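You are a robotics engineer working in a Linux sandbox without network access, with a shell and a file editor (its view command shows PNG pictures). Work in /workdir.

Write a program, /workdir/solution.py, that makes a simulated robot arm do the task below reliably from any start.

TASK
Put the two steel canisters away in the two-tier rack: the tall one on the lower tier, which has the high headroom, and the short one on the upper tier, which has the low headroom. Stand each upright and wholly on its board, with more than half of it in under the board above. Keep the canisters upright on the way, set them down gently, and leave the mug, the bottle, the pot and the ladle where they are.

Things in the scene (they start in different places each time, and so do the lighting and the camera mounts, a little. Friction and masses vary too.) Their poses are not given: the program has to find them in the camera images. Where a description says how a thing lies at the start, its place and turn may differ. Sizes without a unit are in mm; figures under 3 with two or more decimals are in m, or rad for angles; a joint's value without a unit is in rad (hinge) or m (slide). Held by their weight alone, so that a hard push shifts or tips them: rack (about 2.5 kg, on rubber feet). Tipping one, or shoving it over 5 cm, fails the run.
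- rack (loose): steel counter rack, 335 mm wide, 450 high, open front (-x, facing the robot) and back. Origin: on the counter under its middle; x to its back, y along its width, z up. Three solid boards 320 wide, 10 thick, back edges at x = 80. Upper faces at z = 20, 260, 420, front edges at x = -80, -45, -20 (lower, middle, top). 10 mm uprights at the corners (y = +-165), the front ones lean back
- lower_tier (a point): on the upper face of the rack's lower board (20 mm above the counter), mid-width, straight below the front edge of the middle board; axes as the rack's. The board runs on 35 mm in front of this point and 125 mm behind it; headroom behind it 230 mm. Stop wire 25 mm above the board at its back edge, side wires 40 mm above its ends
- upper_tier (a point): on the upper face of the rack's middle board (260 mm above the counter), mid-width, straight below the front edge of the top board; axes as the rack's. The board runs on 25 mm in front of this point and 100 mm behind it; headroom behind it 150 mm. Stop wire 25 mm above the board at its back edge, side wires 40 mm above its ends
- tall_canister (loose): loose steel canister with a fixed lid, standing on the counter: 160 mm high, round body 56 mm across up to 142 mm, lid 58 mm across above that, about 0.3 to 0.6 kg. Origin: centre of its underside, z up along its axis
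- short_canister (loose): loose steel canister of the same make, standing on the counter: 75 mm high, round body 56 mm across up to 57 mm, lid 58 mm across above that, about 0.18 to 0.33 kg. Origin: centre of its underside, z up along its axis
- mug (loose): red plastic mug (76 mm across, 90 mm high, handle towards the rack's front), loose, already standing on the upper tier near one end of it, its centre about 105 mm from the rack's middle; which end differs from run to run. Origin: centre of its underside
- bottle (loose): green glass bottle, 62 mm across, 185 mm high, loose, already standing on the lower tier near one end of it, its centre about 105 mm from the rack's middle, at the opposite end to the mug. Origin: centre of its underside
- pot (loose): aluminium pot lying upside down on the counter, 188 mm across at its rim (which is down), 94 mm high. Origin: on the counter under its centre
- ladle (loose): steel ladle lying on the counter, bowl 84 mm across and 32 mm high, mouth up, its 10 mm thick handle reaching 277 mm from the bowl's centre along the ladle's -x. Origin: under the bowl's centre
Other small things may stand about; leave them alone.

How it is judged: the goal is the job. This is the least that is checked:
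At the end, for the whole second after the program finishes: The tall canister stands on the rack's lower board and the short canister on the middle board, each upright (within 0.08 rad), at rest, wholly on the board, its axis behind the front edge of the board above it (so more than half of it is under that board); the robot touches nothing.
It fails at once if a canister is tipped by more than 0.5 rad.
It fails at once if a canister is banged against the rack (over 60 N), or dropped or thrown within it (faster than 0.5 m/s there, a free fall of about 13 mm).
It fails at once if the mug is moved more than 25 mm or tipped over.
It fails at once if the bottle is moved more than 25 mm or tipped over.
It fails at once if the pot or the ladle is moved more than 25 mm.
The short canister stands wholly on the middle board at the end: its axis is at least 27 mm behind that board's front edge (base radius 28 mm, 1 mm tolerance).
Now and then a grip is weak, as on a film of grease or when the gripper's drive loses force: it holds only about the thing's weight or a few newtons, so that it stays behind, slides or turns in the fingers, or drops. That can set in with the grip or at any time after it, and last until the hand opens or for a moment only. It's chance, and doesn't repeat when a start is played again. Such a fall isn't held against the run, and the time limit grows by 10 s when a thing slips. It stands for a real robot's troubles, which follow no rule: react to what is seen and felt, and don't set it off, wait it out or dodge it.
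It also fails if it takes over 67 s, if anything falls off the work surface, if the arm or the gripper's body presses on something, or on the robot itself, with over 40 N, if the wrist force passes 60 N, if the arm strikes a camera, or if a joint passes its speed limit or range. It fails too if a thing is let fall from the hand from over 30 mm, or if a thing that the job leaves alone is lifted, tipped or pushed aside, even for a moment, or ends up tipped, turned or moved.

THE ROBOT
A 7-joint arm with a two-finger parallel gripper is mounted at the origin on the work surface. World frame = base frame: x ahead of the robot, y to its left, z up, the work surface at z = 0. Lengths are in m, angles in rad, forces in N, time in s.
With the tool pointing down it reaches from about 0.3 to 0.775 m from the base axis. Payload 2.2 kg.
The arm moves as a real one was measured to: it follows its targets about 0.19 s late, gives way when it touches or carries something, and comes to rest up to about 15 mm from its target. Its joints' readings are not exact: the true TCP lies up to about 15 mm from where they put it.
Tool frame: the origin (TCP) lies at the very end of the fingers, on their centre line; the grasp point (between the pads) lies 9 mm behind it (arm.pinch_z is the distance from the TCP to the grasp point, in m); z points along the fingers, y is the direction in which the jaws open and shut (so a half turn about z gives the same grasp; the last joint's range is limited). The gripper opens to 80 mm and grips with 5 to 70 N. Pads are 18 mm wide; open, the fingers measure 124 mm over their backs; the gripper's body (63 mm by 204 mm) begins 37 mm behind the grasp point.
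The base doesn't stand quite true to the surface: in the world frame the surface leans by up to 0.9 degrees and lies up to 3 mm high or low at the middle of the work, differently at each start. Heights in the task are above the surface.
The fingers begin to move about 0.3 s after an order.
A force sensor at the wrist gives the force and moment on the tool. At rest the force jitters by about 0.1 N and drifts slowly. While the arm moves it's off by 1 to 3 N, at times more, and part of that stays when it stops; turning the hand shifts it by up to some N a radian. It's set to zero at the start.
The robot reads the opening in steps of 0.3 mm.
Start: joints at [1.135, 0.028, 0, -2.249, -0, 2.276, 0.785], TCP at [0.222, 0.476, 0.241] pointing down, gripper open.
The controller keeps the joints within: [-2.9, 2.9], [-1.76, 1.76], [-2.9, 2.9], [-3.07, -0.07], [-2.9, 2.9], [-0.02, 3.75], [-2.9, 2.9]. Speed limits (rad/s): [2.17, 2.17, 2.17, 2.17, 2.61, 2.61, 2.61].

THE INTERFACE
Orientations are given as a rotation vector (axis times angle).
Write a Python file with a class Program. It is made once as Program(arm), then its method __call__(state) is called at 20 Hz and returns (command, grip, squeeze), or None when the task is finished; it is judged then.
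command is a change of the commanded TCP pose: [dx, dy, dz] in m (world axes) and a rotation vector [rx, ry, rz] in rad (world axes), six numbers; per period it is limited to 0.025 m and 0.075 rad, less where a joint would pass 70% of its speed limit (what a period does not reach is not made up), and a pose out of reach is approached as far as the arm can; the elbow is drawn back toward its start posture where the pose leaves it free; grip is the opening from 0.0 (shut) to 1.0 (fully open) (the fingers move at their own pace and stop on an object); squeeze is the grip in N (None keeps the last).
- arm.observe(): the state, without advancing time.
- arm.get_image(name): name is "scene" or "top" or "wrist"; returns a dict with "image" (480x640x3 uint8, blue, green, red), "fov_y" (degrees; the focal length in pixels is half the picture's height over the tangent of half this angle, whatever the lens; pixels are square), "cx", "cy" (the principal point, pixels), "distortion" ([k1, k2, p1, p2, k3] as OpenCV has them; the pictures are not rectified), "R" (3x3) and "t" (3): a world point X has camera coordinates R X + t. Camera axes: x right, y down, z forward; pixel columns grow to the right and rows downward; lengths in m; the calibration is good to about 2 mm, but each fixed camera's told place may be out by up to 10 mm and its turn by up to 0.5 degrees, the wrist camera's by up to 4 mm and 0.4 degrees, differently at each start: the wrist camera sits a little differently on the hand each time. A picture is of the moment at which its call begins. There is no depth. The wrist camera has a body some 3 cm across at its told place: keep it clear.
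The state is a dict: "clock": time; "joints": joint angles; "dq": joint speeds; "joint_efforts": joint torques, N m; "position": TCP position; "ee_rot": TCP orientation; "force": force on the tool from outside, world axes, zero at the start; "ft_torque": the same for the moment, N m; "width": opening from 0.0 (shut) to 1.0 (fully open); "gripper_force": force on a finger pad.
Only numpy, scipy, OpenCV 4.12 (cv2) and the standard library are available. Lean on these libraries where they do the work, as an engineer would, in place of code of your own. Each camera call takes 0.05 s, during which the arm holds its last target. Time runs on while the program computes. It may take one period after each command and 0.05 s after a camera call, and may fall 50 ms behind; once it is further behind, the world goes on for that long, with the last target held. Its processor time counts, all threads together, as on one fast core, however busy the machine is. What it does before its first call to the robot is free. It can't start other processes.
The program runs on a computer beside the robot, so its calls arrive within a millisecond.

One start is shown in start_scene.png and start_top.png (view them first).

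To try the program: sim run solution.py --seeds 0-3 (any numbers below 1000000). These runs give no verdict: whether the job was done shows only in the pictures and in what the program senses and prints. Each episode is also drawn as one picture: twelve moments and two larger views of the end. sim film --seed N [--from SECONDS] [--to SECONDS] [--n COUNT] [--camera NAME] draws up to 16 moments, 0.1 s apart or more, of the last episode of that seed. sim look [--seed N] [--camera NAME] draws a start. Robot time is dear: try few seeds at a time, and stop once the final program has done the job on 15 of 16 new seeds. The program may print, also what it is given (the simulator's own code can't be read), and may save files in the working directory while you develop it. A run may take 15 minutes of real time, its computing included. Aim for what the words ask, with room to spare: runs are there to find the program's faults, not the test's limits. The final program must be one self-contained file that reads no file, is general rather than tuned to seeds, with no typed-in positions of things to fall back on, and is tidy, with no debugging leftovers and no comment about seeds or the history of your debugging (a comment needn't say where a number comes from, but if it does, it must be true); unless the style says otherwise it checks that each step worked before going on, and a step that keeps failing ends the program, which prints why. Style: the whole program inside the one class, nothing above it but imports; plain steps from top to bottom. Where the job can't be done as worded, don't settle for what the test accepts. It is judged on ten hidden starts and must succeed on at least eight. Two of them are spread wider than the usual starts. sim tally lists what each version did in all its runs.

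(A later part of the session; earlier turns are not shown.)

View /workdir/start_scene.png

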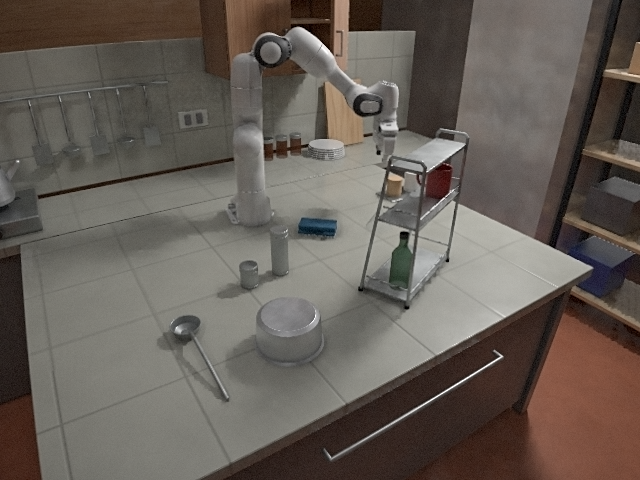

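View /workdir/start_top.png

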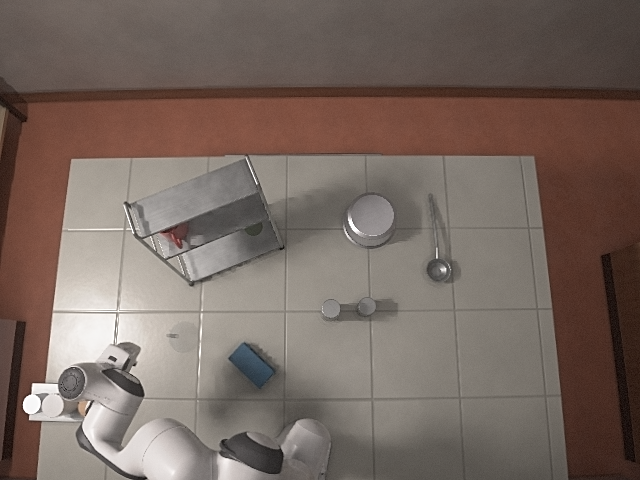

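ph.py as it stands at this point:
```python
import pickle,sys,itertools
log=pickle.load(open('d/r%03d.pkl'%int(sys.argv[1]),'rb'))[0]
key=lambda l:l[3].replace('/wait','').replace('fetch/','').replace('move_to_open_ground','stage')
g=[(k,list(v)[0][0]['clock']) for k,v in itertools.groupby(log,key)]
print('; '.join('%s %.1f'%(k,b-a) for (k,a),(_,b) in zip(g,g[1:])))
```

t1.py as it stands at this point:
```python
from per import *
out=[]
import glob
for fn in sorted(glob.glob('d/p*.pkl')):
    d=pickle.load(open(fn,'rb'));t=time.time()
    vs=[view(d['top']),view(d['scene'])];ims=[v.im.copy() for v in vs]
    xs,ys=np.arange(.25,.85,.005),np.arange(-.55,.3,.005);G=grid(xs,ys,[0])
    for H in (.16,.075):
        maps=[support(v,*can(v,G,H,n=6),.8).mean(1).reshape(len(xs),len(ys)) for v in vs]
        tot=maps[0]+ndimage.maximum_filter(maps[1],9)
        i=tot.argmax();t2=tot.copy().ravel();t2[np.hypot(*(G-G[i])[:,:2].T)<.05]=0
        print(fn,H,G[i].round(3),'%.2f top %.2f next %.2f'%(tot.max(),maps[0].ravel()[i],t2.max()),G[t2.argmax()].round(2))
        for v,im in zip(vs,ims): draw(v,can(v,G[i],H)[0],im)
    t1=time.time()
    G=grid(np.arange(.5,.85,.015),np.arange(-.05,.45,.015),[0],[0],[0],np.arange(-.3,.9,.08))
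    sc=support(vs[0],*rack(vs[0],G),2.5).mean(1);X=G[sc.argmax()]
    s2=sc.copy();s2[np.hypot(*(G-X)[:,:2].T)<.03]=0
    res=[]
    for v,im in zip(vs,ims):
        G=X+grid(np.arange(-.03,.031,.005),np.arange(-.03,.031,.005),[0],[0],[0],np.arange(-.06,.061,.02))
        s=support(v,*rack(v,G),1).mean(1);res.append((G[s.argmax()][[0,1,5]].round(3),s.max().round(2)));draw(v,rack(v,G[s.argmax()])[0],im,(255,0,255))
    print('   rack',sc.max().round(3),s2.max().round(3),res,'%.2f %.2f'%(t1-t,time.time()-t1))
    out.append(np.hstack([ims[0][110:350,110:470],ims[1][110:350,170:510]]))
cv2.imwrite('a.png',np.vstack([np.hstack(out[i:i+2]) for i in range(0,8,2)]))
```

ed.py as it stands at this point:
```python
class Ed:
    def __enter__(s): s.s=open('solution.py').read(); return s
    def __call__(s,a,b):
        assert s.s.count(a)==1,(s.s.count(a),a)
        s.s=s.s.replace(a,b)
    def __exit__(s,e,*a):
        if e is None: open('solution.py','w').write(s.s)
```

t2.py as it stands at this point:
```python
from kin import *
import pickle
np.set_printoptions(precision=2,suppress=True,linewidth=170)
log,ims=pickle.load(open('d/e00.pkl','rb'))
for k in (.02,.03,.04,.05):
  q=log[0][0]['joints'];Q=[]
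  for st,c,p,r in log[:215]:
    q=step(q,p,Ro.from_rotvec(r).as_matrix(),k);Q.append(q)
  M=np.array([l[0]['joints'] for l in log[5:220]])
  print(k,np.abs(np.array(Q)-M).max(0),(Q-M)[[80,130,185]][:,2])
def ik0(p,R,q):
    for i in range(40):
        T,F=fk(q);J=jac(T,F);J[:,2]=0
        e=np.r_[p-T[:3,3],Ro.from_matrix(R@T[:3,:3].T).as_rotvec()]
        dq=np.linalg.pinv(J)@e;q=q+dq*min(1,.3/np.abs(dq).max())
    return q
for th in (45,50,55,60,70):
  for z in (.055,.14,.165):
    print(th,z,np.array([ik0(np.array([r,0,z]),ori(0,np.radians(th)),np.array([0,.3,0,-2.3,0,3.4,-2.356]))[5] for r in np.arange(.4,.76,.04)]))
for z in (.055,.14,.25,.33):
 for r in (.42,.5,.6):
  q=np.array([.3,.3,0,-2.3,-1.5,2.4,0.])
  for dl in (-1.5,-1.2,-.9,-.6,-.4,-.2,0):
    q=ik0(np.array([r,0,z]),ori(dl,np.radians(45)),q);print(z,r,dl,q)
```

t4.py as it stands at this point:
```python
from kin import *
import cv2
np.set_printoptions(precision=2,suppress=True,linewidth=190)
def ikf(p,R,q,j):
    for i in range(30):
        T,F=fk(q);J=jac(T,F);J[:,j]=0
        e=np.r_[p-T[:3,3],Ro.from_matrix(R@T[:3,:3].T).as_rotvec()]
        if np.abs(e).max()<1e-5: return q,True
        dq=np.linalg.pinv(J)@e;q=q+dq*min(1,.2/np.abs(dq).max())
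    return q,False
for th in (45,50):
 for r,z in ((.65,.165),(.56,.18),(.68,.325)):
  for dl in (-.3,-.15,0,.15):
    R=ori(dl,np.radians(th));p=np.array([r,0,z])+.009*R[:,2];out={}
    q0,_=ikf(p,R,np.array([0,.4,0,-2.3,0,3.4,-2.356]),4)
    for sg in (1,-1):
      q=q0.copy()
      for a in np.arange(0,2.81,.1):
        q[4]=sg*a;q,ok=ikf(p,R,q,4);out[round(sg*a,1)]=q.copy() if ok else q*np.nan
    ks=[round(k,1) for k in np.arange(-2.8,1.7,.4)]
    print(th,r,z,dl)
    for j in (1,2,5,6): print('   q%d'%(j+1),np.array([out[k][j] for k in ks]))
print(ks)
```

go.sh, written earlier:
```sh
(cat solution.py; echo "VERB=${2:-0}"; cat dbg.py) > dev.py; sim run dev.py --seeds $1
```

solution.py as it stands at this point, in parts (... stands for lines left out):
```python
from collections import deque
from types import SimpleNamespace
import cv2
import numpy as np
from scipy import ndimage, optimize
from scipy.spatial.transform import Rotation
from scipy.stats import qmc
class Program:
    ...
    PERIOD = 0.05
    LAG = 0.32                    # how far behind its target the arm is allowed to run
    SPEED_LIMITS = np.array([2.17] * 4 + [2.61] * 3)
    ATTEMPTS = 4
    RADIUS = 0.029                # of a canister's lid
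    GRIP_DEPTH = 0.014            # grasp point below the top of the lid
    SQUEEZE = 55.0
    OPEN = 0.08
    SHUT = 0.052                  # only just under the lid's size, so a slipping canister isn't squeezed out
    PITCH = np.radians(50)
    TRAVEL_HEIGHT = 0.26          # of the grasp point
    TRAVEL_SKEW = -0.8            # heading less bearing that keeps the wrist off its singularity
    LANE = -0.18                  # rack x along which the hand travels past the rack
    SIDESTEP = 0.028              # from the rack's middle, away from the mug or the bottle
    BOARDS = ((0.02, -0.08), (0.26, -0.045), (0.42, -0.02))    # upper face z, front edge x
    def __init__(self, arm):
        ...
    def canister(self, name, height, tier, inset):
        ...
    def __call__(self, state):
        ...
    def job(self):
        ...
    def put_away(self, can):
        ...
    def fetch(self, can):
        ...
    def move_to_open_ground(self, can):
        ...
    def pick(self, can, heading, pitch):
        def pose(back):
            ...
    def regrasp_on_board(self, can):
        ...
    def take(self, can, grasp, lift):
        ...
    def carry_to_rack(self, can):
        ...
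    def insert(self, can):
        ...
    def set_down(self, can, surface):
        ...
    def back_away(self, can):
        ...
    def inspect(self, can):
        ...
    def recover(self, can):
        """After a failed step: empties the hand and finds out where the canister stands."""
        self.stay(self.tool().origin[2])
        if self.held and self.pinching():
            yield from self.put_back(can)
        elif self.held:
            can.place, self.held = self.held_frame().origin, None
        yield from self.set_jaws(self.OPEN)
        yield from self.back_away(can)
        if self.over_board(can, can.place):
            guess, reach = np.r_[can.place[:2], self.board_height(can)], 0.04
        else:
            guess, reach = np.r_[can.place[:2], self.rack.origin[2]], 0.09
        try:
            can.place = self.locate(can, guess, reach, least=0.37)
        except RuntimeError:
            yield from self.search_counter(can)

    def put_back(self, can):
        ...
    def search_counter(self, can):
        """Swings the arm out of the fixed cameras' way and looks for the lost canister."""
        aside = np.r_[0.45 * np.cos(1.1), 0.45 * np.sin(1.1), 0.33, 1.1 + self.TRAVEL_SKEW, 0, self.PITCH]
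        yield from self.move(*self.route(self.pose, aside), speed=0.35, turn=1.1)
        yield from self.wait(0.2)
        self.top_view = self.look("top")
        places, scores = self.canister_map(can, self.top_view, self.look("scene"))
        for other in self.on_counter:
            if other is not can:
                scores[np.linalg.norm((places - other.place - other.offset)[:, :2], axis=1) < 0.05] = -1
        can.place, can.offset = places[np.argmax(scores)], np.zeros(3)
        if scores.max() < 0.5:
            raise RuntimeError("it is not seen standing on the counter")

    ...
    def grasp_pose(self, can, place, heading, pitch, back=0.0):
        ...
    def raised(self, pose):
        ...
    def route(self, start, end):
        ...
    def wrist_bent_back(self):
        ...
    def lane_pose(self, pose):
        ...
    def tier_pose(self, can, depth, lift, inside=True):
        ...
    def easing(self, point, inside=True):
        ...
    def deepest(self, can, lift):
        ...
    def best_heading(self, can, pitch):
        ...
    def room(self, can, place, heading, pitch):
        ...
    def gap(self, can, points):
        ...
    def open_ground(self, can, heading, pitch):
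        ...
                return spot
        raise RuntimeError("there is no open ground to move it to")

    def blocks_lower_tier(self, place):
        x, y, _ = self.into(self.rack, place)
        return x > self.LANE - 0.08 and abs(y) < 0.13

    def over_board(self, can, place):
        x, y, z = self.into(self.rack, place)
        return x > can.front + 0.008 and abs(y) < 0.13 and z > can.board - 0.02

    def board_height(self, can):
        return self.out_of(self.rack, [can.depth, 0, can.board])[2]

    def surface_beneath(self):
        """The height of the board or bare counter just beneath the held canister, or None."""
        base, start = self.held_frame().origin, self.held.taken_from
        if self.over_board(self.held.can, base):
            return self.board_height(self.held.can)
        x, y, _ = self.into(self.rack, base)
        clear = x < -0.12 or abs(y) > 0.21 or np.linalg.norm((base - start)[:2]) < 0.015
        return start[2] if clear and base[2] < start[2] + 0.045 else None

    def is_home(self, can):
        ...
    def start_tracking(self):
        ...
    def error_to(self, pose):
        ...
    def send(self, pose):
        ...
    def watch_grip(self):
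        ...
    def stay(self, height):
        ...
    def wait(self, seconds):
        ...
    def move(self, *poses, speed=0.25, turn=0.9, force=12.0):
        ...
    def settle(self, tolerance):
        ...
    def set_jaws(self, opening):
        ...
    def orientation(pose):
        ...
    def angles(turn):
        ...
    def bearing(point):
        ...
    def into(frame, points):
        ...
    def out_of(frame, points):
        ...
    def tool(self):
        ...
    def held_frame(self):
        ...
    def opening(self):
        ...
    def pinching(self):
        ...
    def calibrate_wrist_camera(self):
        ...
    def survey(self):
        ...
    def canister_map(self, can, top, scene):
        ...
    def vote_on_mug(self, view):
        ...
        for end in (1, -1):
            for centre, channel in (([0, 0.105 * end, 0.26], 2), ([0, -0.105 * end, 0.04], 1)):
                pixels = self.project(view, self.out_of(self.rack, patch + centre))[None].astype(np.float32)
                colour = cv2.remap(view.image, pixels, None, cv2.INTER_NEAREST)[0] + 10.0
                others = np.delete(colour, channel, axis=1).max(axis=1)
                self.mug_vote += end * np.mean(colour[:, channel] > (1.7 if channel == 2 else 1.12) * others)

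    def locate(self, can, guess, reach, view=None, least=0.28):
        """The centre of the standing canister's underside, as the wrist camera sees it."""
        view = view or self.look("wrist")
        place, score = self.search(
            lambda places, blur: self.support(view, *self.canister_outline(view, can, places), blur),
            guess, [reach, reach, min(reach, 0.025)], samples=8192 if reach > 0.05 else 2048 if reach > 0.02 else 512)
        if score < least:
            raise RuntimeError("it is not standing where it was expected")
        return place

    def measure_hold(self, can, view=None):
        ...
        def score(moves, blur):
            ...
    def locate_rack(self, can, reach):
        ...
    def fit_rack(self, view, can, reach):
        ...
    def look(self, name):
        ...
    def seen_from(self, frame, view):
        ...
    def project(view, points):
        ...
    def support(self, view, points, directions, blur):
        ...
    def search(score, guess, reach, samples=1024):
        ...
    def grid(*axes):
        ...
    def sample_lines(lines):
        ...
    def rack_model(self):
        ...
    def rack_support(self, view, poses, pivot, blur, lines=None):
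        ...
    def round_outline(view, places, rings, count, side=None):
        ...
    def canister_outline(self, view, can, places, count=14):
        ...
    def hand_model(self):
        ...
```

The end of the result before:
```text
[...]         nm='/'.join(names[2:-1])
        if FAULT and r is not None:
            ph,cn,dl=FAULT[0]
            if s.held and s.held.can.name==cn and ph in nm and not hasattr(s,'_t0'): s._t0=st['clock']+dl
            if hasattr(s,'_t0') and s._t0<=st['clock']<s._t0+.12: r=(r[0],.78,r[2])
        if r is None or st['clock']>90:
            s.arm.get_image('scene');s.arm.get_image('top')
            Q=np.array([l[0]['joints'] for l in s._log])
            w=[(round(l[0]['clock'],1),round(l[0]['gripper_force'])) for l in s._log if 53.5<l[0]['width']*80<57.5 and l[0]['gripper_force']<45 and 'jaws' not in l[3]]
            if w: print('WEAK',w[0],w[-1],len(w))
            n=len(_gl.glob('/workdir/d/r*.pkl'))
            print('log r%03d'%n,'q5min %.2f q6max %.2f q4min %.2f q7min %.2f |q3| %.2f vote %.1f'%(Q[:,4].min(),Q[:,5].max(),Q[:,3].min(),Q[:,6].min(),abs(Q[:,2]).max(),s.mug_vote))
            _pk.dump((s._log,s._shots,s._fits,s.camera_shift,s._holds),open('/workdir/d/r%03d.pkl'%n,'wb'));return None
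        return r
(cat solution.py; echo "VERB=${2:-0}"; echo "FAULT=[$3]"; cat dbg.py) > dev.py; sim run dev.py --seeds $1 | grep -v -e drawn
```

```bash
cd /workdir && cat ft.py lg.py ov.py; python3 ft.py 24 | tail -12; python3 ph.py 24 | tail -20; sim tally | tail -30
```

```text
import pickle,sys,numpy as np
log,shots,fits,shift,holds=pickle.load(open('d/r%03d.pkl'%int(sys.argv[1]),'rb'))
for i,who,who2,g,r,x,sc,name in fits: print('%.1f'%shots[i][2]['clock'],who2,who,'%.2f'%sc,((x-g)*1e3).round(1))
import pickle,sys,numpy as np
from solution import *
np.set_printoptions(precision=2,suppress=True,linewidth=200)
log=pickle.load(open('d/r%03d.pkl'%int(sys.argv[1]),'rb'))[0];a,b,k=map(float,sys.argv[2:5])
for st,pose,trim,n in [l for l in log if a<=l[0]['clock']<=b][::int(k)]:
    R=Rotation.from_rotvec(st['ee_rot']);g=st['position']-R.apply([0,0,.0088])
    print('%.2f'%st['clock'],st['joints'],(pose[:4]*1e3).round().astype(int),'e',((g-pose[:3])*1e3).round(1),'tr',(trim[:3]*1e3).round().astype(int),'F',st['force'].round(1),'%.1f %.0f'%(st['width']*80,st['gripper_force']),n)
import pickle,sys,numpy as np,cv2
from solution import *
log,shots,fits,shift,holds=pickle.load(open('d/r%03d.pkl'%int(sys.argv[1]),'rb'))
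class A:
    pinch_z=.0088
    def observe(s): return s.st
    def get_image(s,n): return s.d
a=A();p=Program(a);p.camera_shift=shift;out={}
for (i,who,who2,g,r,x,sc,name),h in zip(fits,holds):
    n,a.d,a.st=shots[i]
    if n!='wrist' or i==0: continue
    v=p.look(n);im=out.setdefault(i,v.image.copy());can=getattr(p,name or 'tall')
    if who=='fit_rack':
        P=Rotation.from_rotvec(x[3:]).apply(p.rack_lines[0]-[can.depth,0,can.board])+x[:3];col=(255,0,255)
    elif len(x)==3: P=p.canister_outline(v,can,x[None])[0][0];col=(0,255,0)
    else:
        pads=np.array([0,0,can.height-.014]);P=p.out_of(h,Rotation.from_euler('Y',x[3]).apply(p.canister_outline(p.seen_from(h,v),can,np.zeros((1,3)))[0][0]-pads)+pads+x[:3]);col=(0,255,255) if r[3] else (0,255,0)
    for u in p.project(v,P): 
        if abs(u).max()<2000: cv2.circle(im,(int(u[0]+.5),int(u[1]+.5)),1,col,-1)
    cv2.putText(im,'%.1f %s %.2f'%(a.st['clock'],who2,sc),(5,20+20*(who=='fit_rack')),0,.6,(0,255,255),1)
o=list(out.values());o=o[int(sys.argv[2]):int(sys.argv[3])] if len(sys.argv)>2 else o
o+=[0*o[0]]*(-len(o)%4)
cv2.imwrite('a.png',cv2.resize(np.vstack([np.hstack(o[i:i+4]) for i in range(0,len(o),4)]),None,fx=.78,fy=.78,interpolation=cv2.INTER_AREA))
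5.0 pick locate 0.43 [ 1.6 -2.1 -1. ]
6.7 take measure_hold 0.37 [-0.7 -0.6  9.   0. ]
7.4 take measure_hold 0.38 [-0.1 -0.2  8.1  0. ]
11.2 locate_rack measure_hold 0.42 [ 1.  -0.3  6.6  0. ]
11.2 locate_rack fit_rack 0.20 [  9.1   0.6   1.5 -25.  -22.8  11.2]
12.6 locate_rack measure_hold 0.41 [-0.2  0.2  7.9  0. ]
12.6 locate_rack fit_rack 0.16 [ 1.  -0.3  0.3 -0.3 -2.3 -1.8]
13.4 set_down measure_hold 0.35 [-3.5  0.6 -2.5  0. ]
13.4 set_down measure_hold 0.42 [-3.8  0.4 -2.4 18.1]
15.2 recover locate 0.32 [  9.9  10.1 -22.8]
17.6 recover locate 0.27 [73.5 80.2 12.4]
18.7 recover locate 0.28 [72.2 80.9 11.8]
pick/move 3.7; pick/settle 0.3; pick/move 0.5; pick/settle 0.4; pick/take/move 0.6; pick/take/settle 0.5; pick/take/set_jaws 0.7; pick/take/move 0.4; pick/take 0.3; carry_to_rack/move 3.4; carry_to_rack/settle 0.3; carry_to_rack/move 1.1; carry_to_rack/settle 0.3; insert/move 0.8; recover/put_back/set_down 0.1; recover/put_back/set_down/set_jaws 0.7; recover/back_away/move 0.8; recover/back_away 0.3; recover/search_counter/move 2.0; recover/search_counter 0.2; recover/search_counter/move 0.9; recover/search_counter 0.2; recover/search_counter/move 0.8; recover/search_counter 0.2
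version 1, probe.py: 8 runs, on seeds 0-7; peak wrist force 0 N, highest fall 0 mm, largest shift of a thing to be left alone 0 mm
version 2, exp1.py: 1 runs, on seeds 0; peak wrist force 1 N, highest fall 0 mm, largest shift of a thing to be left alone 0 mm
version 3, dev.py: 1 runs, on seeds 0; peak wrist force 3 N, highest fall 0 mm, largest shift of a thing to be left alone 0 mm
version 4, dev.py: 1 runs, on seeds 0; peak wrist force 6 N, highest fall 0 mm, largest shift of a thing to be left alone 0 mm
version 5, dev.py: 6 runs, on seeds 1-6; peak wrist force 7 N, highest fall 0 mm, largest shift of a thing to be left alone 0 mm
version 6, dev.py: 3 runs, on seeds 1-3; peak wrist force 7 N, highest fall 0 mm, largest shift of a thing to be left alone 0 mm
version 7, dev.py: 8 runs, on seeds 7-14; peak wrist force 6 N, highest fall 0 mm, largest shift of a thing to be left alone 0 mm
version 8, dev.py: 2 runs, on seeds 15-16; peak wrist force 6 N, highest fall 0 mm, largest shift of a thing to be left alone 0 mm
version 9, dev.py: 1 runs, on seeds 17; peak wrist force 6 N, highest fall 83 mm, largest shift of a thing to be left alone 0 mm
version 10, dev.py: 1 runs, on seeds 18; peak wrist force 6 N, highest fall 213 mm, largest shift of a thing to be left alone 0 mm
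version 11, dev.py: 1 runs, on seeds 19; peak wrist force 6 N, highest fall 2 mm, largest shift of a thing to be left alone 0 mm
version 12, dev.py: 1 runs, on seeds 20; peak wrist force 4 N, highest fall 4 mm, largest shift of a thing to be left alone 0 mm
The program as it stands hasn't run.
```

```bash
cd /workdir && python3 ov.py 24 4 8; python3 lg.py 24 12.5 15.3 2
```

View /workdir/a.png

```text
12.50 [ 0.2   0.16  0.18 -2.35 -2.1   3.03 -0.2 ] [476 253 181 269] e [-3.2 -2.1  0.2] tr [4 4 7] F [-0.6 -1.5 -4.5] 56.1 55 carry_to_rack/settle
12.65 [ 0.2   0.16  0.19 -2.34 -2.1   3.02 -0.2 ] [478 253 180 269] e [-4.1 -0.5  1. ] tr [5 5 7] F [-0.5 -1.9 -4.1] 56.1 55 insert/move
12.75 [ 0.2   0.16  0.19 -2.34 -2.1   3.02 -0.2 ] [484 255 178 268] e [-8.7 -1.   3.7] tr [5 4 7] F [-0.8 -1.8 -4.1] 56.1 55 insert/move
12.85 [ 0.2   0.17  0.19 -2.33 -2.1   3.01 -0.2 ] [489 256 175 268] e [-12.5  -1.9   6.2] tr [5 4 6] F [-1.1 -1.7 -4.1] 56.1 55 insert/move
12.95 [ 0.19  0.17  0.19 -2.33 -2.1   3.01 -0.2 ] [494 257 173 268] e [-14.7  -2.8   7.8] tr [5 3 6] F [-0.8 -1.6 -3.4] 56.1 55 insert/move
13.05 [ 0.19  0.19  0.2  -2.31 -2.1   3.01 -0.2 ] [500 259 173 268] e [-16.1  -3.7   6.8] tr [4 3 6] F [-0.7 -1.3 -3.6] 56.1 55 insert/move
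13.15 [ 0.18  0.2   0.2  -2.3  -2.1   3.01 -0.2 ] [506 260 173 268] e [-17.3  -4.5   4.5] tr [4 3 6] F [-0.8 -1.7 -4.1] 56.1 55 insert/move
13.25 [ 0.18  0.22  0.2  -2.28 -2.1   3.   -0.2 ] [512 262 173 267] e [-18.1  -4.8   2.5] tr [4 3 5] F [-0.8 -1.8 -3.3] 56.1 55 insert/move
13.35 [ 0.17  0.24  0.21 -2.26 -2.1   3.   -0.21] [499 259 173 267] e [0.  0.  0.9] tr [4 3 5] F [-1.4 -1.6 -1.5] 58.3 0 recover/put_back/set_down
13.45 [ 0.17  0.25  0.21 -2.24 -2.1   3.   -0.22] [507 260 175 267] e [0. 0. 1.] tr [4 3 5] F [ 0.9 -1.8  0. ] 61.9 0 recover/put_back/set_down/set_jaws/wait
13.68 [ 0.16  0.25  0.22 -2.24 -2.1   3.   -0.22] [507 260 175 267] e [-0.2  2.   1.6] tr [4 3 4] F [-0.5 -1.8 -0.1] 56.1 55 recover/put_back/set_down/set_jaws/wait
13.78 [ 0.15  0.25  0.23 -2.24 -2.08  3.   -0.24] [507 260 175 267] e [0.2 2.3 1.7] tr [4 2 4] F [-0.6 -1.6 -2.3] 56.1 55 recover/put_back/set_down/set_jaws/wait
13.88 [ 0.15  0.25  0.23 -2.24 -2.07  3.   -0.26] [507 260 175 267] e [0.8 2.4 1.7] tr [3 1 3] F [-0.7 -1.3 -2.4] 56.1 55 recover/put_back/set_down/set_jaws/wait
13.97 [ 0.15  0.25  0.23 -2.24 -2.06  3.   -0.27] [507 260 175 267] e [1.5 1.8 1.9] tr [3 1 3] F [-0.7 -1.5 -0.8] 62.4 0 recover/put_back/set_down/set_jaws/wait
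14.07 [ 0.15  0.25  0.23 -2.24 -2.05  3.   -0.27] [507 260 175 267] e [2.2 0.7 2.1] tr [2 0 2] F [-0.6 -1.9 -0.7] 71.7 0 recover/put_back/set_down/set_jaws/wait
14.18 [ 0.15  0.25  0.23 -2.24 -2.05  3.   -0.28] [505 260 176 267] e [4.8 0.7 1.5] tr [2 0 1] F [-0.5 -1.7 -0.9] 78.7 0 recover/back_away/move
14.28 [ 0.14  0.25  0.23 -2.24 -2.05  3.   -0.28] [494 257 179 267] e [15.6  3.6 -1.8] tr [1 0 1] F [-0.3 -1.7 -0.5] 80.0 0 recover/back_away/move
14.38 [ 0.14  0.25  0.24 -2.24 -2.05  3.   -0.28] [481 254 183 259] e [26.7  7.5 -6.5] tr [0 0 0] F [ 0.2 -1.4 -0.3] 80.0 0 recover/back_away/move
14.47 [ 0.14  0.25  0.24 -2.26 -2.05  3.   -0.28] [470 251 187 240] e [ 32.9  10.5 -12.7] tr [1 0 0] F [ 0.8 -1.4 -0.4] 80.0 0 recover/back_away/move
14.57 [ 0.13  0.23  0.25 -2.28 -2.05  3.   -0.28] [458 247 191 218] e [ 35.7  12.1 -17.2] tr [ 2 -1  1] F [-0.2 -2.1 -1.5] 80.0 0 recover/back_away/move
14.68 [ 0.13  0.2   0.25 -2.32 -2.03  3.   -0.28] [446 244 195 197] e [ 37.6  13.  -18.2] tr [ 2 -1  3] F [ 0.1 -2.1 -0.8] 80.0 0 recover/back_away/move
14.78 [ 0.13  0.16  0.25 -2.35 -2.01  3.   -0.28] [436 242 198 179] e [ 37.6  12.4 -15.8] tr [ 2 -2  5] F [ 0.3 -1.8 -1.4] 80.0 0 recover/back_away/move
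14.88 [ 0.13  0.11  0.25 -2.4  -1.98  3.   -0.27] [434 241 199 175] e [ 29.2   8.6 -10.2] tr [ 1 -3  5] F [-0.8 -1.9 -0.5] 80.0 0 recover/back_away/move
14.97 [ 0.14  0.06  0.25 -2.44 -1.96  2.99 -0.27] [434 241 199 175] e [18.2  4.5 -4.5] tr [ 0 -3  5] F [-0.5 -2.1 -0.2] 80.0 0 recover/back_away/wait
15.07 [ 0.15  0.03  0.25 -2.48 -1.95  2.97 -0.26] [434 241 199 175] e [ 9.5  2.1 -0.6] tr [-1 -3  5] F [-0.5 -1.9 -0.1] 80.0 0 recover/back_away/wait
15.18 [ 0.16  0.01  0.25 -2.5  -1.94  2.96 -0.26] [434 241 199 175] e [4.2 1.  1.4] tr [-3 -4  5] F [-1.3 -2.1 -0.2] 80.0 0 recover/back_away/wait
```

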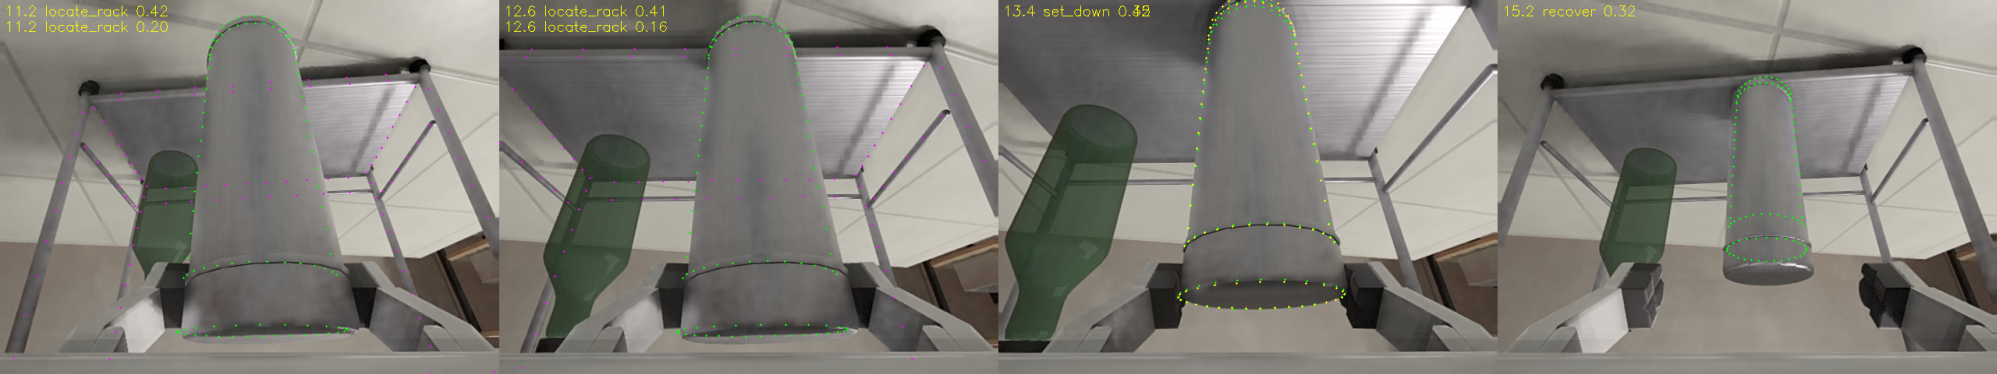

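```bash
cd /workdir && cat > t1.py <<'E'
import pickle,sys,numpy as np,cv2
from solution import *
np.set_printoptions(precision=3,suppress=True)
log,shots,fits,shift,holds=pickle.load(open('d/r024.pkl','rb'))
class A:
    pinch_z=.0088
    def observe(s): return s.st
    def get_image(s,n): return s.d
a=A();p=Program(a);p.camera_shift=shift
for (i,who,who2,g,r,x,sc,name) in fits:
    if who=='fit_rack': t=Rotation.from_rotvec(x[3:]);p.rack=SimpleNamespace(origin=x[:3]-t.apply([p.tall.depth,0,.02]),turn=t)
    if who2=='recover': break
print(g,r,x,p.into(p.rack,g),p.into(p.rack,x))
n,a.d,a.st=shots[i];v=p.look(n)
for z in (p.board_height(p.tall),p.rack.origin[2]):
  for R,n in (([.04,.04,.006],2048),([.04,.04,.025],2048),([.09,.09,.006],4096),([.09,.09,.012],8192)):
    x,s=p.search(lambda pl,b:p.support(v,*p.canister_outline(v,p.tall,pl),b),np.r_[g[:2],z],R,n);print(R,p.into(p.rack,x),s)
E
python3 t1.py; cat off.py
```

```text
[0.51  0.255 0.022] [0.04  0.04  0.025] [ 0.52   0.266 -0.001] [-0.051  0.029  0.021] [-0.04   0.037 -0.002]
[0.04, 0.04, 0.006] [-0.055  0.035  0.02 ] 0.43862628333458004
[0.04, 0.04, 0.025] [-0.04   0.037 -0.002] 0.31652239944871974
[0.09, 0.09, 0.006] [-0.055  0.035  0.02 ] 0.4381685201753568
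[0.09, 0.09, 0.012] [-0.055  0.035  0.02 ] 0.438341273592054
[0.04, 0.04, 0.006] [-0.04   0.036 -0.001] 0.3163854322864296
[0.04, 0.04, 0.025] [-0.055  0.035  0.02 ] 0.4376874979376346
[0.09, 0.09, 0.006] [-0.04   0.037 -0.002] 0.31646449734045173
[0.09, 0.09, 0.012] [-0.047  0.036  0.016] 0.3348739326326861
import pickle,glob,time,numpy as np,cv2
from solution import Program
class Arm:
    pinch_z=.0088
    def __init__(s,d): s.d=d
    def observe(s): return s.d['st']
    def get_image(s,n): return s.d[n]
def starts():
    for fn in sorted(glob.glob('d/p*.pkl')): yield fn,pickle.load(open(fn,'rb'))
    for fn in sorted(glob.glob('d/r*.pkl')):
        sh=pickle.load(open(fn,'rb'))[1]
        d={n:x for n,x,_ in sh[:3]};d['st']=sh[0][2];yield fn,d
if __name__=='__main__':
  cv2.setNumThreads(1)
  for fn,d in starts():
    p=Program(Arm(d));p.state=d['st'];t=time.process_time();p.calibrate_wrist_camera();t1=time.process_time();p.survey()
    s='%.2f %.2f'%(t1-t,time.process_time()-t1)
    a=p.best_heading(p.tall,p.PITCH);p.on_counter.remove(p.tall);b=p.best_heading(p.short,p.PITCH)
    print(fn,s,(p.camera_shift*1e3).round(1),p.rack.origin[:2].round(3),p.rack.turn.as_rotvec()[2].round(2),p.tall.place[:2].round(3),p.short.place[:2].round(3),p.pot[:2].round(2),'%.2f'%p.mug_vote,np.round([*a,*b],3))
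```

```bash
cd /workdir && cat > t2.py <<'E'
from ed import Ed
with Ed() as rep:
    rep('''        view = view or self.look("wrist")
        place, score = self.search(
            lambda places, blur: self.support(view, *self.canister_outline(view, can, places), blur),
            guess, [reach, reach, min(reach, 0.025)], samples=8192 if reach > 0.05 else 2048 if reach > 0.02 else 512)
''','''        view = view or self.look("wrist")
        levels = [-0.016, 0, 0.016] if reach > 0.02 else [0]    # apart, as a nearer and a farther fit look alike
        fits = [self.search(lambda places, blur: self.support(view, *self.canister_outline(view, can, places), blur),
                            guess + [0, 0, level], [reach, reach, 0.008], samples=4096 if reach > 0.05 else 1024)
                for level in levels]
        place, score = max(fits, key=lambda fit: fit[1])
''')
    rep('''    def over_board(self, can, place):
        x, y, z = self.into(self.rack, place)
        return x > can.front + 0.008 and''','''    def over_board(self, can, place, margin=0.0):
        x, y, z = self.into(self.rack, place)
        return x > can.front + margin and''')
    rep("if self.over_board(self.held.can, base):","if self.over_board(self.held.can, base, margin=0.008):")
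E
python3 t2.py; cat > t3.py <<'E'
from off import *
cv2.setNumThreads(1)
seen=set()
for fn,d in starts():
    p=Program(Arm(d));p.state=d['st'];p.survey()
    k=tuple(p.tall.place.round(2))
    if k in seen: continue
    seen.add(k)
    top,sc=p.look('top'),p.look('scene');o=[]
    for c in (p.tall,p.short):
        pl,s=p.canister_map(c,top,sc);dd=np.linalg.norm(pl-c.place,axis=1);far=np.minimum(*[np.linalg.norm(pl-q.place,axis=1) for q in (p.tall,p.short)])>.06
        o+=[s[dd<.001].max(),s[far].max()]
    print(fn,np.round(o,2))
E
python3 t3.py
cat > t4.py <<'E'
import pickle,sys,numpy as np,cv2,glob,time
from solution import *
cv2.setNumThreads(1)
class A:
    pinch_z=.0088
    def observe(s): return s.st
    def get_image(s,n): return s.d
for fn in sorted(glob.glob('d/r*.pkl'))[6:]:
  L=pickle.load(open(fn,'rb'))
  log,shots,fits,shift=L[:4]
  a=A();p=Program(a);p.camera_shift=shift
  for (i,who,who2,g,r,x,sc,name) in fits:
    if who=='locate':
        n,a.d,a.st=shots[i];v=p.look(n);t=time.process_time();y=p.locate(getattr(p,name),g,r[0],v,least=0);t=time.process_time()-t
        s=p.support(v,*p.canister_outline(v,getattr(p,name),y[None]),1.)[0]
        print(fn[2:6],who2,name,r[0],'%.2f %.2f'%(sc,s),((y-x)*1e3).round(1),'%.2f'%t)
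E
python3 t4.py
```

```text
d/p00.pkl [0.8  0.62 0.92 0.67]
d/p01.pkl [0.8  0.46 0.78 0.66]
d/p02.pkl [0.85 0.49 0.97 0.64]
d/p03.pkl [1.02 0.62 0.95 0.65]
d/p04.pkl [0.93 0.47 0.8  0.63]
d/p05.pkl [0.83 0.46 0.92 0.61]
d/p06.pkl [0.78 0.49 1.14 0.69]
d/p07.pkl [0.77 0.56 0.98 0.63]
d/r004.pkl [0.86 0.46 1.   0.66]
d/r005.pkl [0.79 0.46 0.77 0.66]
d/r007.pkl [0.81 0.46 0.96 0.63]
d/r011.pkl [0.9  0.48 0.98 0.7 ]
d/r012.pkl [0.81 0.57 0.95 0.69]
d/r013.pkl [0.91 0.55 0.92 0.62]
d/r015.pkl [0.82 0.58 0.77 0.61]
d/r016.pkl [0.82 0.61 1.19 0.67]
d/r017.pkl [1.06 0.57 0.91 0.64]
d/r018.pkl [0.89 0.47 1.09 0.62]
d/r019.pkl [0.77 0.56 1.01 0.57]
d/r020.pkl [0.93 0.54 0.85 0.67]
d/r021.pkl [0.75 0.52 1.   0.65]
d/r022.pkl [0.92 0.48 0.99 0.6 ]
d/r023.pkl [0.88 0.53 0.76 0.65]
d/r024.pkl [0.92 0.55 0.97 0.64]
r006 pick tall 0.035 0.47 0.47 [ 0.  -0.   0.1] 0.15
r006 pick tall 0.008 0.49 0.49 [0. 0. 0.] 0.04
r006 check_hold tall 0.012 0.47 0.47 [ 0.1 -0.  -0. ] 0.05
r006 check_hold tall 0.012 0.48 0.48 [ 0. -0. -0.] 0.04
r006 check_hold tall 0.012 0.46 0.46 [ 0.   0.  -0.1] 0.05
r006 check_hold tall 0.012 0.45 0.45 [-0.1 -0.   0. ] 0.05
r006 withdraw tall 0.012 0.51 0.51 [-0. -0.  0.] 0.05
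r006 pick short 0.035 0.60 0.60 [ 0. -0.  0.] 0.13
r006 pick short 0.008 0.55 0.55 [0. 0. 0.] 0.04
r006 check_hold short 0.012 0.47 0.47 [ 0.  0. -0.] 0.05
r006 check_hold short 0.012 0.44 0.43 [-0.1  0.1  0. ] 0.05
r006 check_hold short 0.012 0.46 0.46 [-0. -0. -0.] 0.05
r007 pick tall 0.035 0.54 0.55 [ 0.5 -2.2 -0.9] 0.13
r007 pick tall 0.008 0.55 0.55 [0. 0. 0.] 0.04
r007 check_hold tall 0.012 0.52 0.52 [ 0. -0.  0.] 0.05
r007 check_hold tall 0.012 0.36 0.36 [0.  0.1 0.1] 0.06
r007 check_hold tall 0.012 0.54 0.54 [ 0. -0. -0.] 0.06
r007 check_hold tall 0.012 0.53 0.53 [-0. -0.  0.] 0.04
r007 withdraw tall 0.012 0.49 0.49 [0.1 0.  0. ] 0.05
r007 pick short 0.035 0.58 0.58 [ 0.  -0.  -0.1] 0.13
r007 pick short 0.008 0.54 0.54 [0. 0. 0.] 0.04
r007 check_hold short 0.012 0.54 0.54 [ 0.  0. -0.] 0.04
r007 check_hold short 0.012 0.48 0.48 [-0.  0.  0.] 0.04
r007 check_hold short 0.012 0.45 0.45 [-0.  -0.1  0. ] 0.05
r007 check_hold short 0.012 0.52 0.52 [-0. -0. -0.] 0.05
r007 withdraw short 0.012 0.45 0.45 [ 0. -0.  0.] 0.04
r008 pick tall 0.035 0.53 0.53 [-0.1  0.1  0. ] 0.13
r008 pick tall 0.008 0.46 0.46 [0. 0. 0.] 0.05
r008 inspect tall 0.012 0.50 0.50 [-0. -0. -0.] 0.06
r008 pick short 0.035 0.60 0.60 [0.  0.1 0.1] 0.15
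r008 pick short 0.008 0.55 0.55 [0. 0. 0.] 0.05
r008 inspect short 0.012 0.55 0.55 [-0.1 -0.   0. ] 0.04
r009 pick tall 0.035 0.56 0.56 [0.  0.  0.1] 0.14
r009 pick tall 0.008 0.50 0.50 [0. 0. 0.] 0.03
r009 inspect tall 0.012 0.45 0.45 [-0.1  0.   0. ] 0.04
r009 pick short 0.035 0.50 0.50 [-0.  0. -0.] 0.12
r009 pick short 0.008 0.51 0.51 [0. 0. 0.] 0.05
r009 inspect short 0.012 0.48 0.48 [ 0. -0. -0.] 0.05
r010 pick tall 0.035 0.54 0.54 [ 0. -0. -0.] 0.13
r010 pick tall 0.008 0.56 0.56 [0. 0. 0.] 0.04
r010 inspect tall 0.012 0.56 0.56 [-0. -0.  0.] 0.04
r010 pick short 0.035 0.52 0.52 [0.  0.1 0. ] 0.12
r010 pick short 0.008 0.61 0.61 [0. 0. 0.] 0.04
r010 pick short 0.035 0.55 0.55 [-0.  0. -0.] 0.14
r010 pick short 0.008 0.54 0.54 [0. 0. 0.] 0.05
r010 inspect short 0.012 0.53 0.53 [ 0.2  0.1 -0.2] 0.06
r011 pick tall 0.035 0.62 0.62 [0. 0. 0.] 0.14
r011 pick tall 0.008 0.59 0.59 [0. 0. 0.] 0.05
r011 inspect tall 0.012 0.44 0.44 [ 0.1 -0.   0. ] 0.05
r011 pick short 0.035 0.59 0.59 [ 0.  -0.1 -0.1] 0.14
r011 pick short 0.008 0.57 0.57 [0. 0. 0.] 0.05
r011 inspect short 0.012 0.55 0.55 [-0. -0. -0.] 0.06
r012 pick tall 0.035 0.43 0.43 [ 0.1 -0.  -0. ] 0.16
r012 pick tall 0.008 0.37 0.37 [0. 0. 0.] 0.05
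r012 inspect tall 0.012 0.41 0.41 [-0.1  0.   0. ] 0.05
r012 pick short 0.035 0.56 0.56 [-0.  0. -0.] 0.12
r012 pick short 0.008 0.52 0.52 [0. 0. 0.] 0.04
r012 inspect short 0.012 0.42 0.42 [ 0.4  0.1 -0.3] 0.04
r013 pick tall 0.035 0.56 0.56 [-0.1  0.1  0.1] 0.14
r013 pick tall 0.008 0.51 0.51 [0. 0. 0.] 0.05
r013 inspect tall 0.012 0.54 0.54 [-0.1  0.   0. ] 0.05
r013 pick short 0.035 0.55 0.55 [0.  0.1 0. ] 0.14
r013 pick short 0.008 0.54 0.54 [0. 0. 0.] 0.05
r013 inspect short 0.012 0.46 0.46 [-0. -0. -0.] 0.05
r014 pick tall 0.035 0.60 0.60 [-0.1  0.   0. ] 0.14
r014 pick tall 0.008 0.59 0.59 [0. 0. 0.] 0.03
r014 inspect tall 0.012 0.53 0.53 [-0.3  0.   0.1] 0.04
r014 pick short 0.035 0.54 0.54 [ 0. -0.  0.] 0.10
r014 pick short 0.008 0.57 0.57 [0. 0. 0.] 0.04
r014 pick short 0.035 0.64 0.64 [ 0.1 -0.1  0. ] 0.11
r014 pick short 0.008 0.61 0.61 [0. 0. 0.] 0.04
r014 inspect short 0.012 0.54 0.54 [ 0.1 -0.  -0. ] 0.04
r015 pick tall 0.035 0.55 0.55 [-0.1 -0.   0. ] 0.14
r015 pick tall 0.008 0.49 0.49 [0. 0. 0.] 0.04
r015 inspect tall 0.012 0.39 0.40 [ 0.  -0.2 -0. ] 0.04
r015 pick short 0.035 0.58 0.58 [ 0.1 -0.2 -0.2] 0.12
r015 pick short 0.008 0.50 0.50 [0. 0. 0.] 0.04
r015 inspect short 0.012 0.38 0.38 [ 0.2  0.  -0.1] 0.04
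r016 pick tall 0.035 0.55 0.55 [ 0.1  0.  -0. ] 0.15
r016 pick tall 0.008 0.51 0.51 [0. 0. 0.] 0.03
r016 inspect tall 0.012 0.47 0.47 [ 0.1 -0.  -0. ] 0.04
r016 pick short 0.035 0.55 0.55 [-0. -0. -0.] 0.12
r016 pick short 0.008 0.53 0.53 [0. 0. 0.] 0.04
r016 inspect short 0.012 0.42 0.42 [ 0.1  0.  -0. ] 0.05
r017 pick short 0.035 0.53 0.53 [-0.2  0.1  0.1] 0.17
r017 pick short 0.008 0.49 0.49 [0. 0. 0.] 0.05
r017 inspect short 0.012 0.41 0.41 [0.  0.  0.1] 0.06
r017 pick tall 0.035 0.57 0.57 [-0.1  0.  -0. ] 0.15
r017 pick tall 0.008 0.47 0.47 [0. 0. 0.] 0.07
r017 inspect tall 0.012 0.42 0.42 [-0.2 -0.1  0. ] 0.07
r018 pick tall 0.035 0.52 0.52 [ 0.1 -0.1 -0. ] 0.13
r018 pick tall 0.008 0.42 0.42 [0. 0. 0.] 0.05
r018 inspect tall 0.012 0.51 0.51 [-0.1 -0.   0. ] 0.06
r018 pick short 0.035 0.58 0.58 [-0.   0.1  0. ] 0.15
r018 pick short 0.008 0.46 0.46 [0. 0. 0.] 0.04
r018 recover short 0.03 0.24 0.22 [ 0.  -0.   1.6] 0.15
r018 pick short 0.035 0.58 0.58 [-0.  0. -0.] 0.13
r018 pick short 0.008 0.44 0.44 [0. 0. 0.] 0.04
r018 inspect short 0.012 0.42 0.42 [-0.1 -0.   0.1] 0.04
r019 pick tall 0.035 0.42 0.42 [0.  0.2 0.1] 0.12
r019 pick tall 0.008 0.40 0.40 [ 0.1 -0.1  0. ] 0.04
r019 inspect tall 0.012 0.45 0.45 [ 0.   0.1 -0. ] 0.04
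r019 pick short 0.035 0.53 0.53 [-0.1  0.   0. ] 0.11
r019 pick short 0.008 0.52 0.52 [-0.  -0.1  0. ] 0.04
r019 inspect short 0.012 0.44 0.44 [-0.1  0.1  0. ] 0.04
r020 pick tall 0.035 0.55 0.55 [-0.  0.  0.] 0.13
r020 pick tall 0.008 0.49 0.49 [-0.   0.1 -0. ] 0.04
r020 inspect tall 0.012 0.52 0.52 [ 0.1 -0.  -0. ] 0.04
r020 pick short 0.035 0.59 0.59 [0.  0.  0.1] 0.17
r020 pick short 0.008 0.54 0.54 [-0. -0. -0.] 0.04
r020 inspect short 0.012 0.46 0.46 [-0.2 -0.1  0.1] 0.04
r021 pick tall 0.035 0.53 0.53 [-0.1  0.1  0.1] 0.12
r021 pick tall 0.008 0.51 0.51 [ 0.  -0.  -0.1] 0.05
r021 recover tall 0.09 0.07 0.07 [ 84.   -4.1 -33.3] 0.44
r021 pick tall 0.035 0.28 0.28 [-2.4  3.3  8. ] 0.14
r021 recover tall 0.09 0.27 0.29 [-1.8  3.2  7.6] 0.38
r021 pick tall 0.035 0.28 0.28 [-0.2 -0.6 -0.3] 0.15
r021 recover tall 0.09 0.27 0.29 [-1.8  4.4  2.7] 0.37
r021 pick tall 0.035 0.28 0.28 [ 0.  -0.1  0.2] 0.14
r022 pick tall 0.035 0.44 0.44 [ 0.2 -0.2 -0.2] 0.14
r022 pick tall 0.008 0.47 0.47 [ 0.  0. -0.] 0.04
r022 inspect tall 0.012 0.47 0.47 [ 0.2  0.1 -0.1] 0.05
r022 pick short 0.035 0.55 0.55 [-0. -0. -0.] 0.18
r022 pick short 0.008 0.52 0.52 [ 0. -0. -0.] 0.06
r022 recover short 0.09 0.11 0.11 [-5.   5.  16.9] 0.42
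r022 pick short 0.035 0.24 0.24 [0. 0. 0.] 0.24
r022 recover short 0.09 0.23 0.23 [-10.6  18.8  19.7] 0.47
r022 pick short 0.035 0.22 0.23 [  5.8  -5.  -12. ] 0.22
r022 recover short 0.09 0.24 0.25 [ 1.2 -0.4 -9. ] 0.45
r022 pick short 0.035 0.29 0.29 [-0.1  0.2  0.2] 0.19
r022 pick short 0.008 0.24 0.24 [ 0.  -0.1 -0. ] 0.07
r023 pick tall 0.035 0.50 0.50 [-0.2  0.1 -0. ] 0.20
r023 pick tall 0.008 0.56 0.56 [ 0. -0.  0.] 0.06
r023 inspect tall 0.012 0.53 0.53 [-0.  0. -0.] 0.06
r023 pick short 0.035 0.60 0.60 [ 0.  -0.1 -0. ] 0.20
r023 pick short 0.008 0.54 0.54 [ 0. -0. -0.] 0.06
r023 recover short 0.04 0.54 0.54 [0.1 0.  0. ] 0.20
r023 inspect short 0.012 0.55 0.55 [ 0.  -0.1 -0. ] 0.07
r024 pick tall 0.035 0.41 0.41 [ 0.1  0.  -0.1] 0.21
r024 pick tall 0.008 0.43 0.43 [0. 0. 0.] 0.07
r024 recover tall 0.04 0.32 0.44 [-14.9  -5.   21.4] 0.19
r024 recover tall 0.09 0.27 0.27 [ 0.6 -0.3 -0.2] 0.46
r024 recover tall 0.09 0.28 0.29 [ 0.7 -0.3  0.1] 0.45
```

```bash
cd /workdir && cat > t2.py <<'E'
from ed import Ed
with Ed() as rep:
    rep("guess, reach, view=None, least=0.28):","guess, reach, view=None):")
    rep("if score < least:","if score < 0.31:")
    rep("self.locate(can, guess, reach, least=0.37)","self.locate(can, guess, reach)")
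    rep("if scores.max() < 0.5:","if scores.max() < 0.65:")
E
python3 t2.py; bash go.sh 20 1 "('insert/move','tall',0.6)"
```

```text
seed 20: ran (41.85 s, 1.3 s of it while the program computed)
  peaks (forces smoothed over 0.04 s; joint_speed as a share of its limit): {'wrist_N': 4.08, 'joint_speed': 0.54}
  printed:
     0.0 job/calibrate_wrist_camera sc 0.61 d [ 0.5  0.7 -0.5] 0.04s
     0.1 survey/survey sc 0.31 d [ -2.8   0.7   0.    0.    0.  -41.4] 0.07s
    rack [0.557 0.241 0.   ] 0.26 tall [ 0.49  -0.085] short [ 0.445 -0.37 ] pot [ 0.678 -0.208] vote 1.46
     3.9 pick/locate sc 0.33 d [17.7 -1.9  9.6] 0.05s
     3.9 pick/locate sc 0.41 d [8.4 1.9 1.4] 0.04s
     3.9 pick/locate sc 0.30 d [ 0.7  6.6 -9.6] 0.05s
     4.9 pick/locate sc 0.43 d [-4.5  0.9  1.6] 0.06s
     6.5 take/measure_hold sc 0.40 d [ 2.1 -0.7  8.7  0. ] 0.04s
     7.2 take/measure_hold sc 0.39 d [-0.2  0.1  8.   0. ] 0.05s
     11.0 locate_rack/measure_hold sc 0.39 d [ 0.8 -0.2  6.5  0. ] 0.06s
     11.0 locate_rack/fit_rack sc 0.20 d [  8.8   0.4   1.7 -25.5 -20.5  10.4] 0.34s
     12.4 locate_rack/measure_hold sc 0.39 d [-0.1  0.2  8.   0. ] 0.06s
     12.4 locate_rack/fit_rack sc 0.15 d [ 1.2 -0.2  0.1  0.9 -4.3 -0.9] 0.09s
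    13.3 s, tall canister: the grip went weak.
     13.4 set_down/measure_hold sc 0.35 d [  1.1   0.3 -14.5   0. ] 0.06s
     13.4 set_down/measure_hold sc 0.52 d [ 1.   0.1  0.4 47.5] 0.20s
     15.2 recover/locate sc 0.31 d [11.7 12.7 -7.2] 0.06s
     15.2 recover/locate sc 0.45 d [-4.6  6.1 -1.2] 0.06s
     15.2 recover/locate sc 0.24 d [-11.3   3.5  -7.3] 0.06s
     16.3 regrasp_on_board/locate sc 0.36 d [-0.5 -1.   0.3] 0.07s
     18.2 take/measure_hold sc 0.35 d [ 0.6 -2.3  6.2  0. ] 0.04s
     18.2 take/measure_hold sc 0.37 d [ 5.4 -2.8  4.2 28.8] 0.12s
     18.7 take/measure_hold sc 0.33 d [-0.8  0.3  9.4  0. ] 0.07s
     18.7 take/measure_hold sc 0.35 d [ -1.8   1.2   9.7 -26.5] 0.13s
     20.1 insert/measure_hold sc 0.35 d [ 0.8 -0.4  6.5  0. ] 0.04s
     20.9 set_down/measure_hold sc 0.39 d [-2.9 -0.4  9.8  0. ] 0.06s
     20.9 set_down/measure_hold sc 0.39 d [-3.4 -0.4  9.8 -4. ] 0.18s
     22.7 inspect/locate sc 0.46 d [2.9 5.4 0.2] 0.06s
     22.7 inspect/fit_rack sc 0.19 d [ 0.4  1.6  0.3 -0.8 -0.2 -0.5] 0.12s
    22.7 s, tall canister: stands 15 mm behind the edge above.
     26.7 pick/locate sc 0.31 d [  4.7 -15.8   9.6] 0.08s
     26.7 pick/locate sc 0.56 d [6.1 3.7 6.6] 0.04s
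     26.7 pick/locate sc 0.56 d [ 6.   3.8 -9.3] 0.05s
     27.5 pick/locate sc 0.52 d [-0.8  1.2  0.1] 0.06s
     29.1 take/measure_hold sc 0.47 d [-0.1  0.9  7.3  0. ] 0.05s
     29.8 take/measure_hold sc 0.44 d [-0.2  0.   7.9  0. ] 0.05s
     34.7 locate_rack/measure_hold sc 0.51 d [-0.4 -0.5  8.8  0. ] 0.06s
     34.7 locate_rack/fit_rack sc 0.32 d [ 2.8 -1.7  2.8 -1.5  3.8 -2.9] 0.30s
     36.3 locate_rack/measure_hold sc 0.51 d [-0.2 -0.2  8.1  0. ] 0.06s
     36.3 locate_rack/fit_rack sc 0.19 d [-0.4 -1.4 -2.8  2.5  3.5  5.3] 0.13s
     37.7 insert/measure_hold sc 0.45 d [0.2 1.  7.8 0. ] 0.06s
     38.5 set_down/measure_hold sc 0.45 d [-1.  -0.5  8.8  0. ] 0.06s
     40.3 inspect/locate sc 0.45 d [ 0.3  0.8 -0.1] 0.07s
     40.3 inspect/fit_rack sc 0.22 d [ 0.5  0.   0.4  1.1  3.9 -5.2] 0.12s
    40.3 s, short canister: stands 16 mm behind the edge above.
    Both canisters are put away.
    log r025 q5min -2.10 q6max 3.11 q4min -2.80 q7min -1.82 |q3| 0.35 vote 5.7
1 run
```

```bash
cd /workdir && awk 'length>120{print FILENAME":"NR": "length}' solution.py; python3 - <<'E'
import re
s=open('solution.py').read()
for n in re.findall(r'def (\w+)',s)+re.findall(r'^    ([A-Z_]+) =',s,re.M):
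    if len(re.findall(r'\b'+n+r'\b',s))<2: print('unused',n)
E
```

```text
solution.py:212: 122
solution.py:666: 123
unused __init__
unused __call__
```

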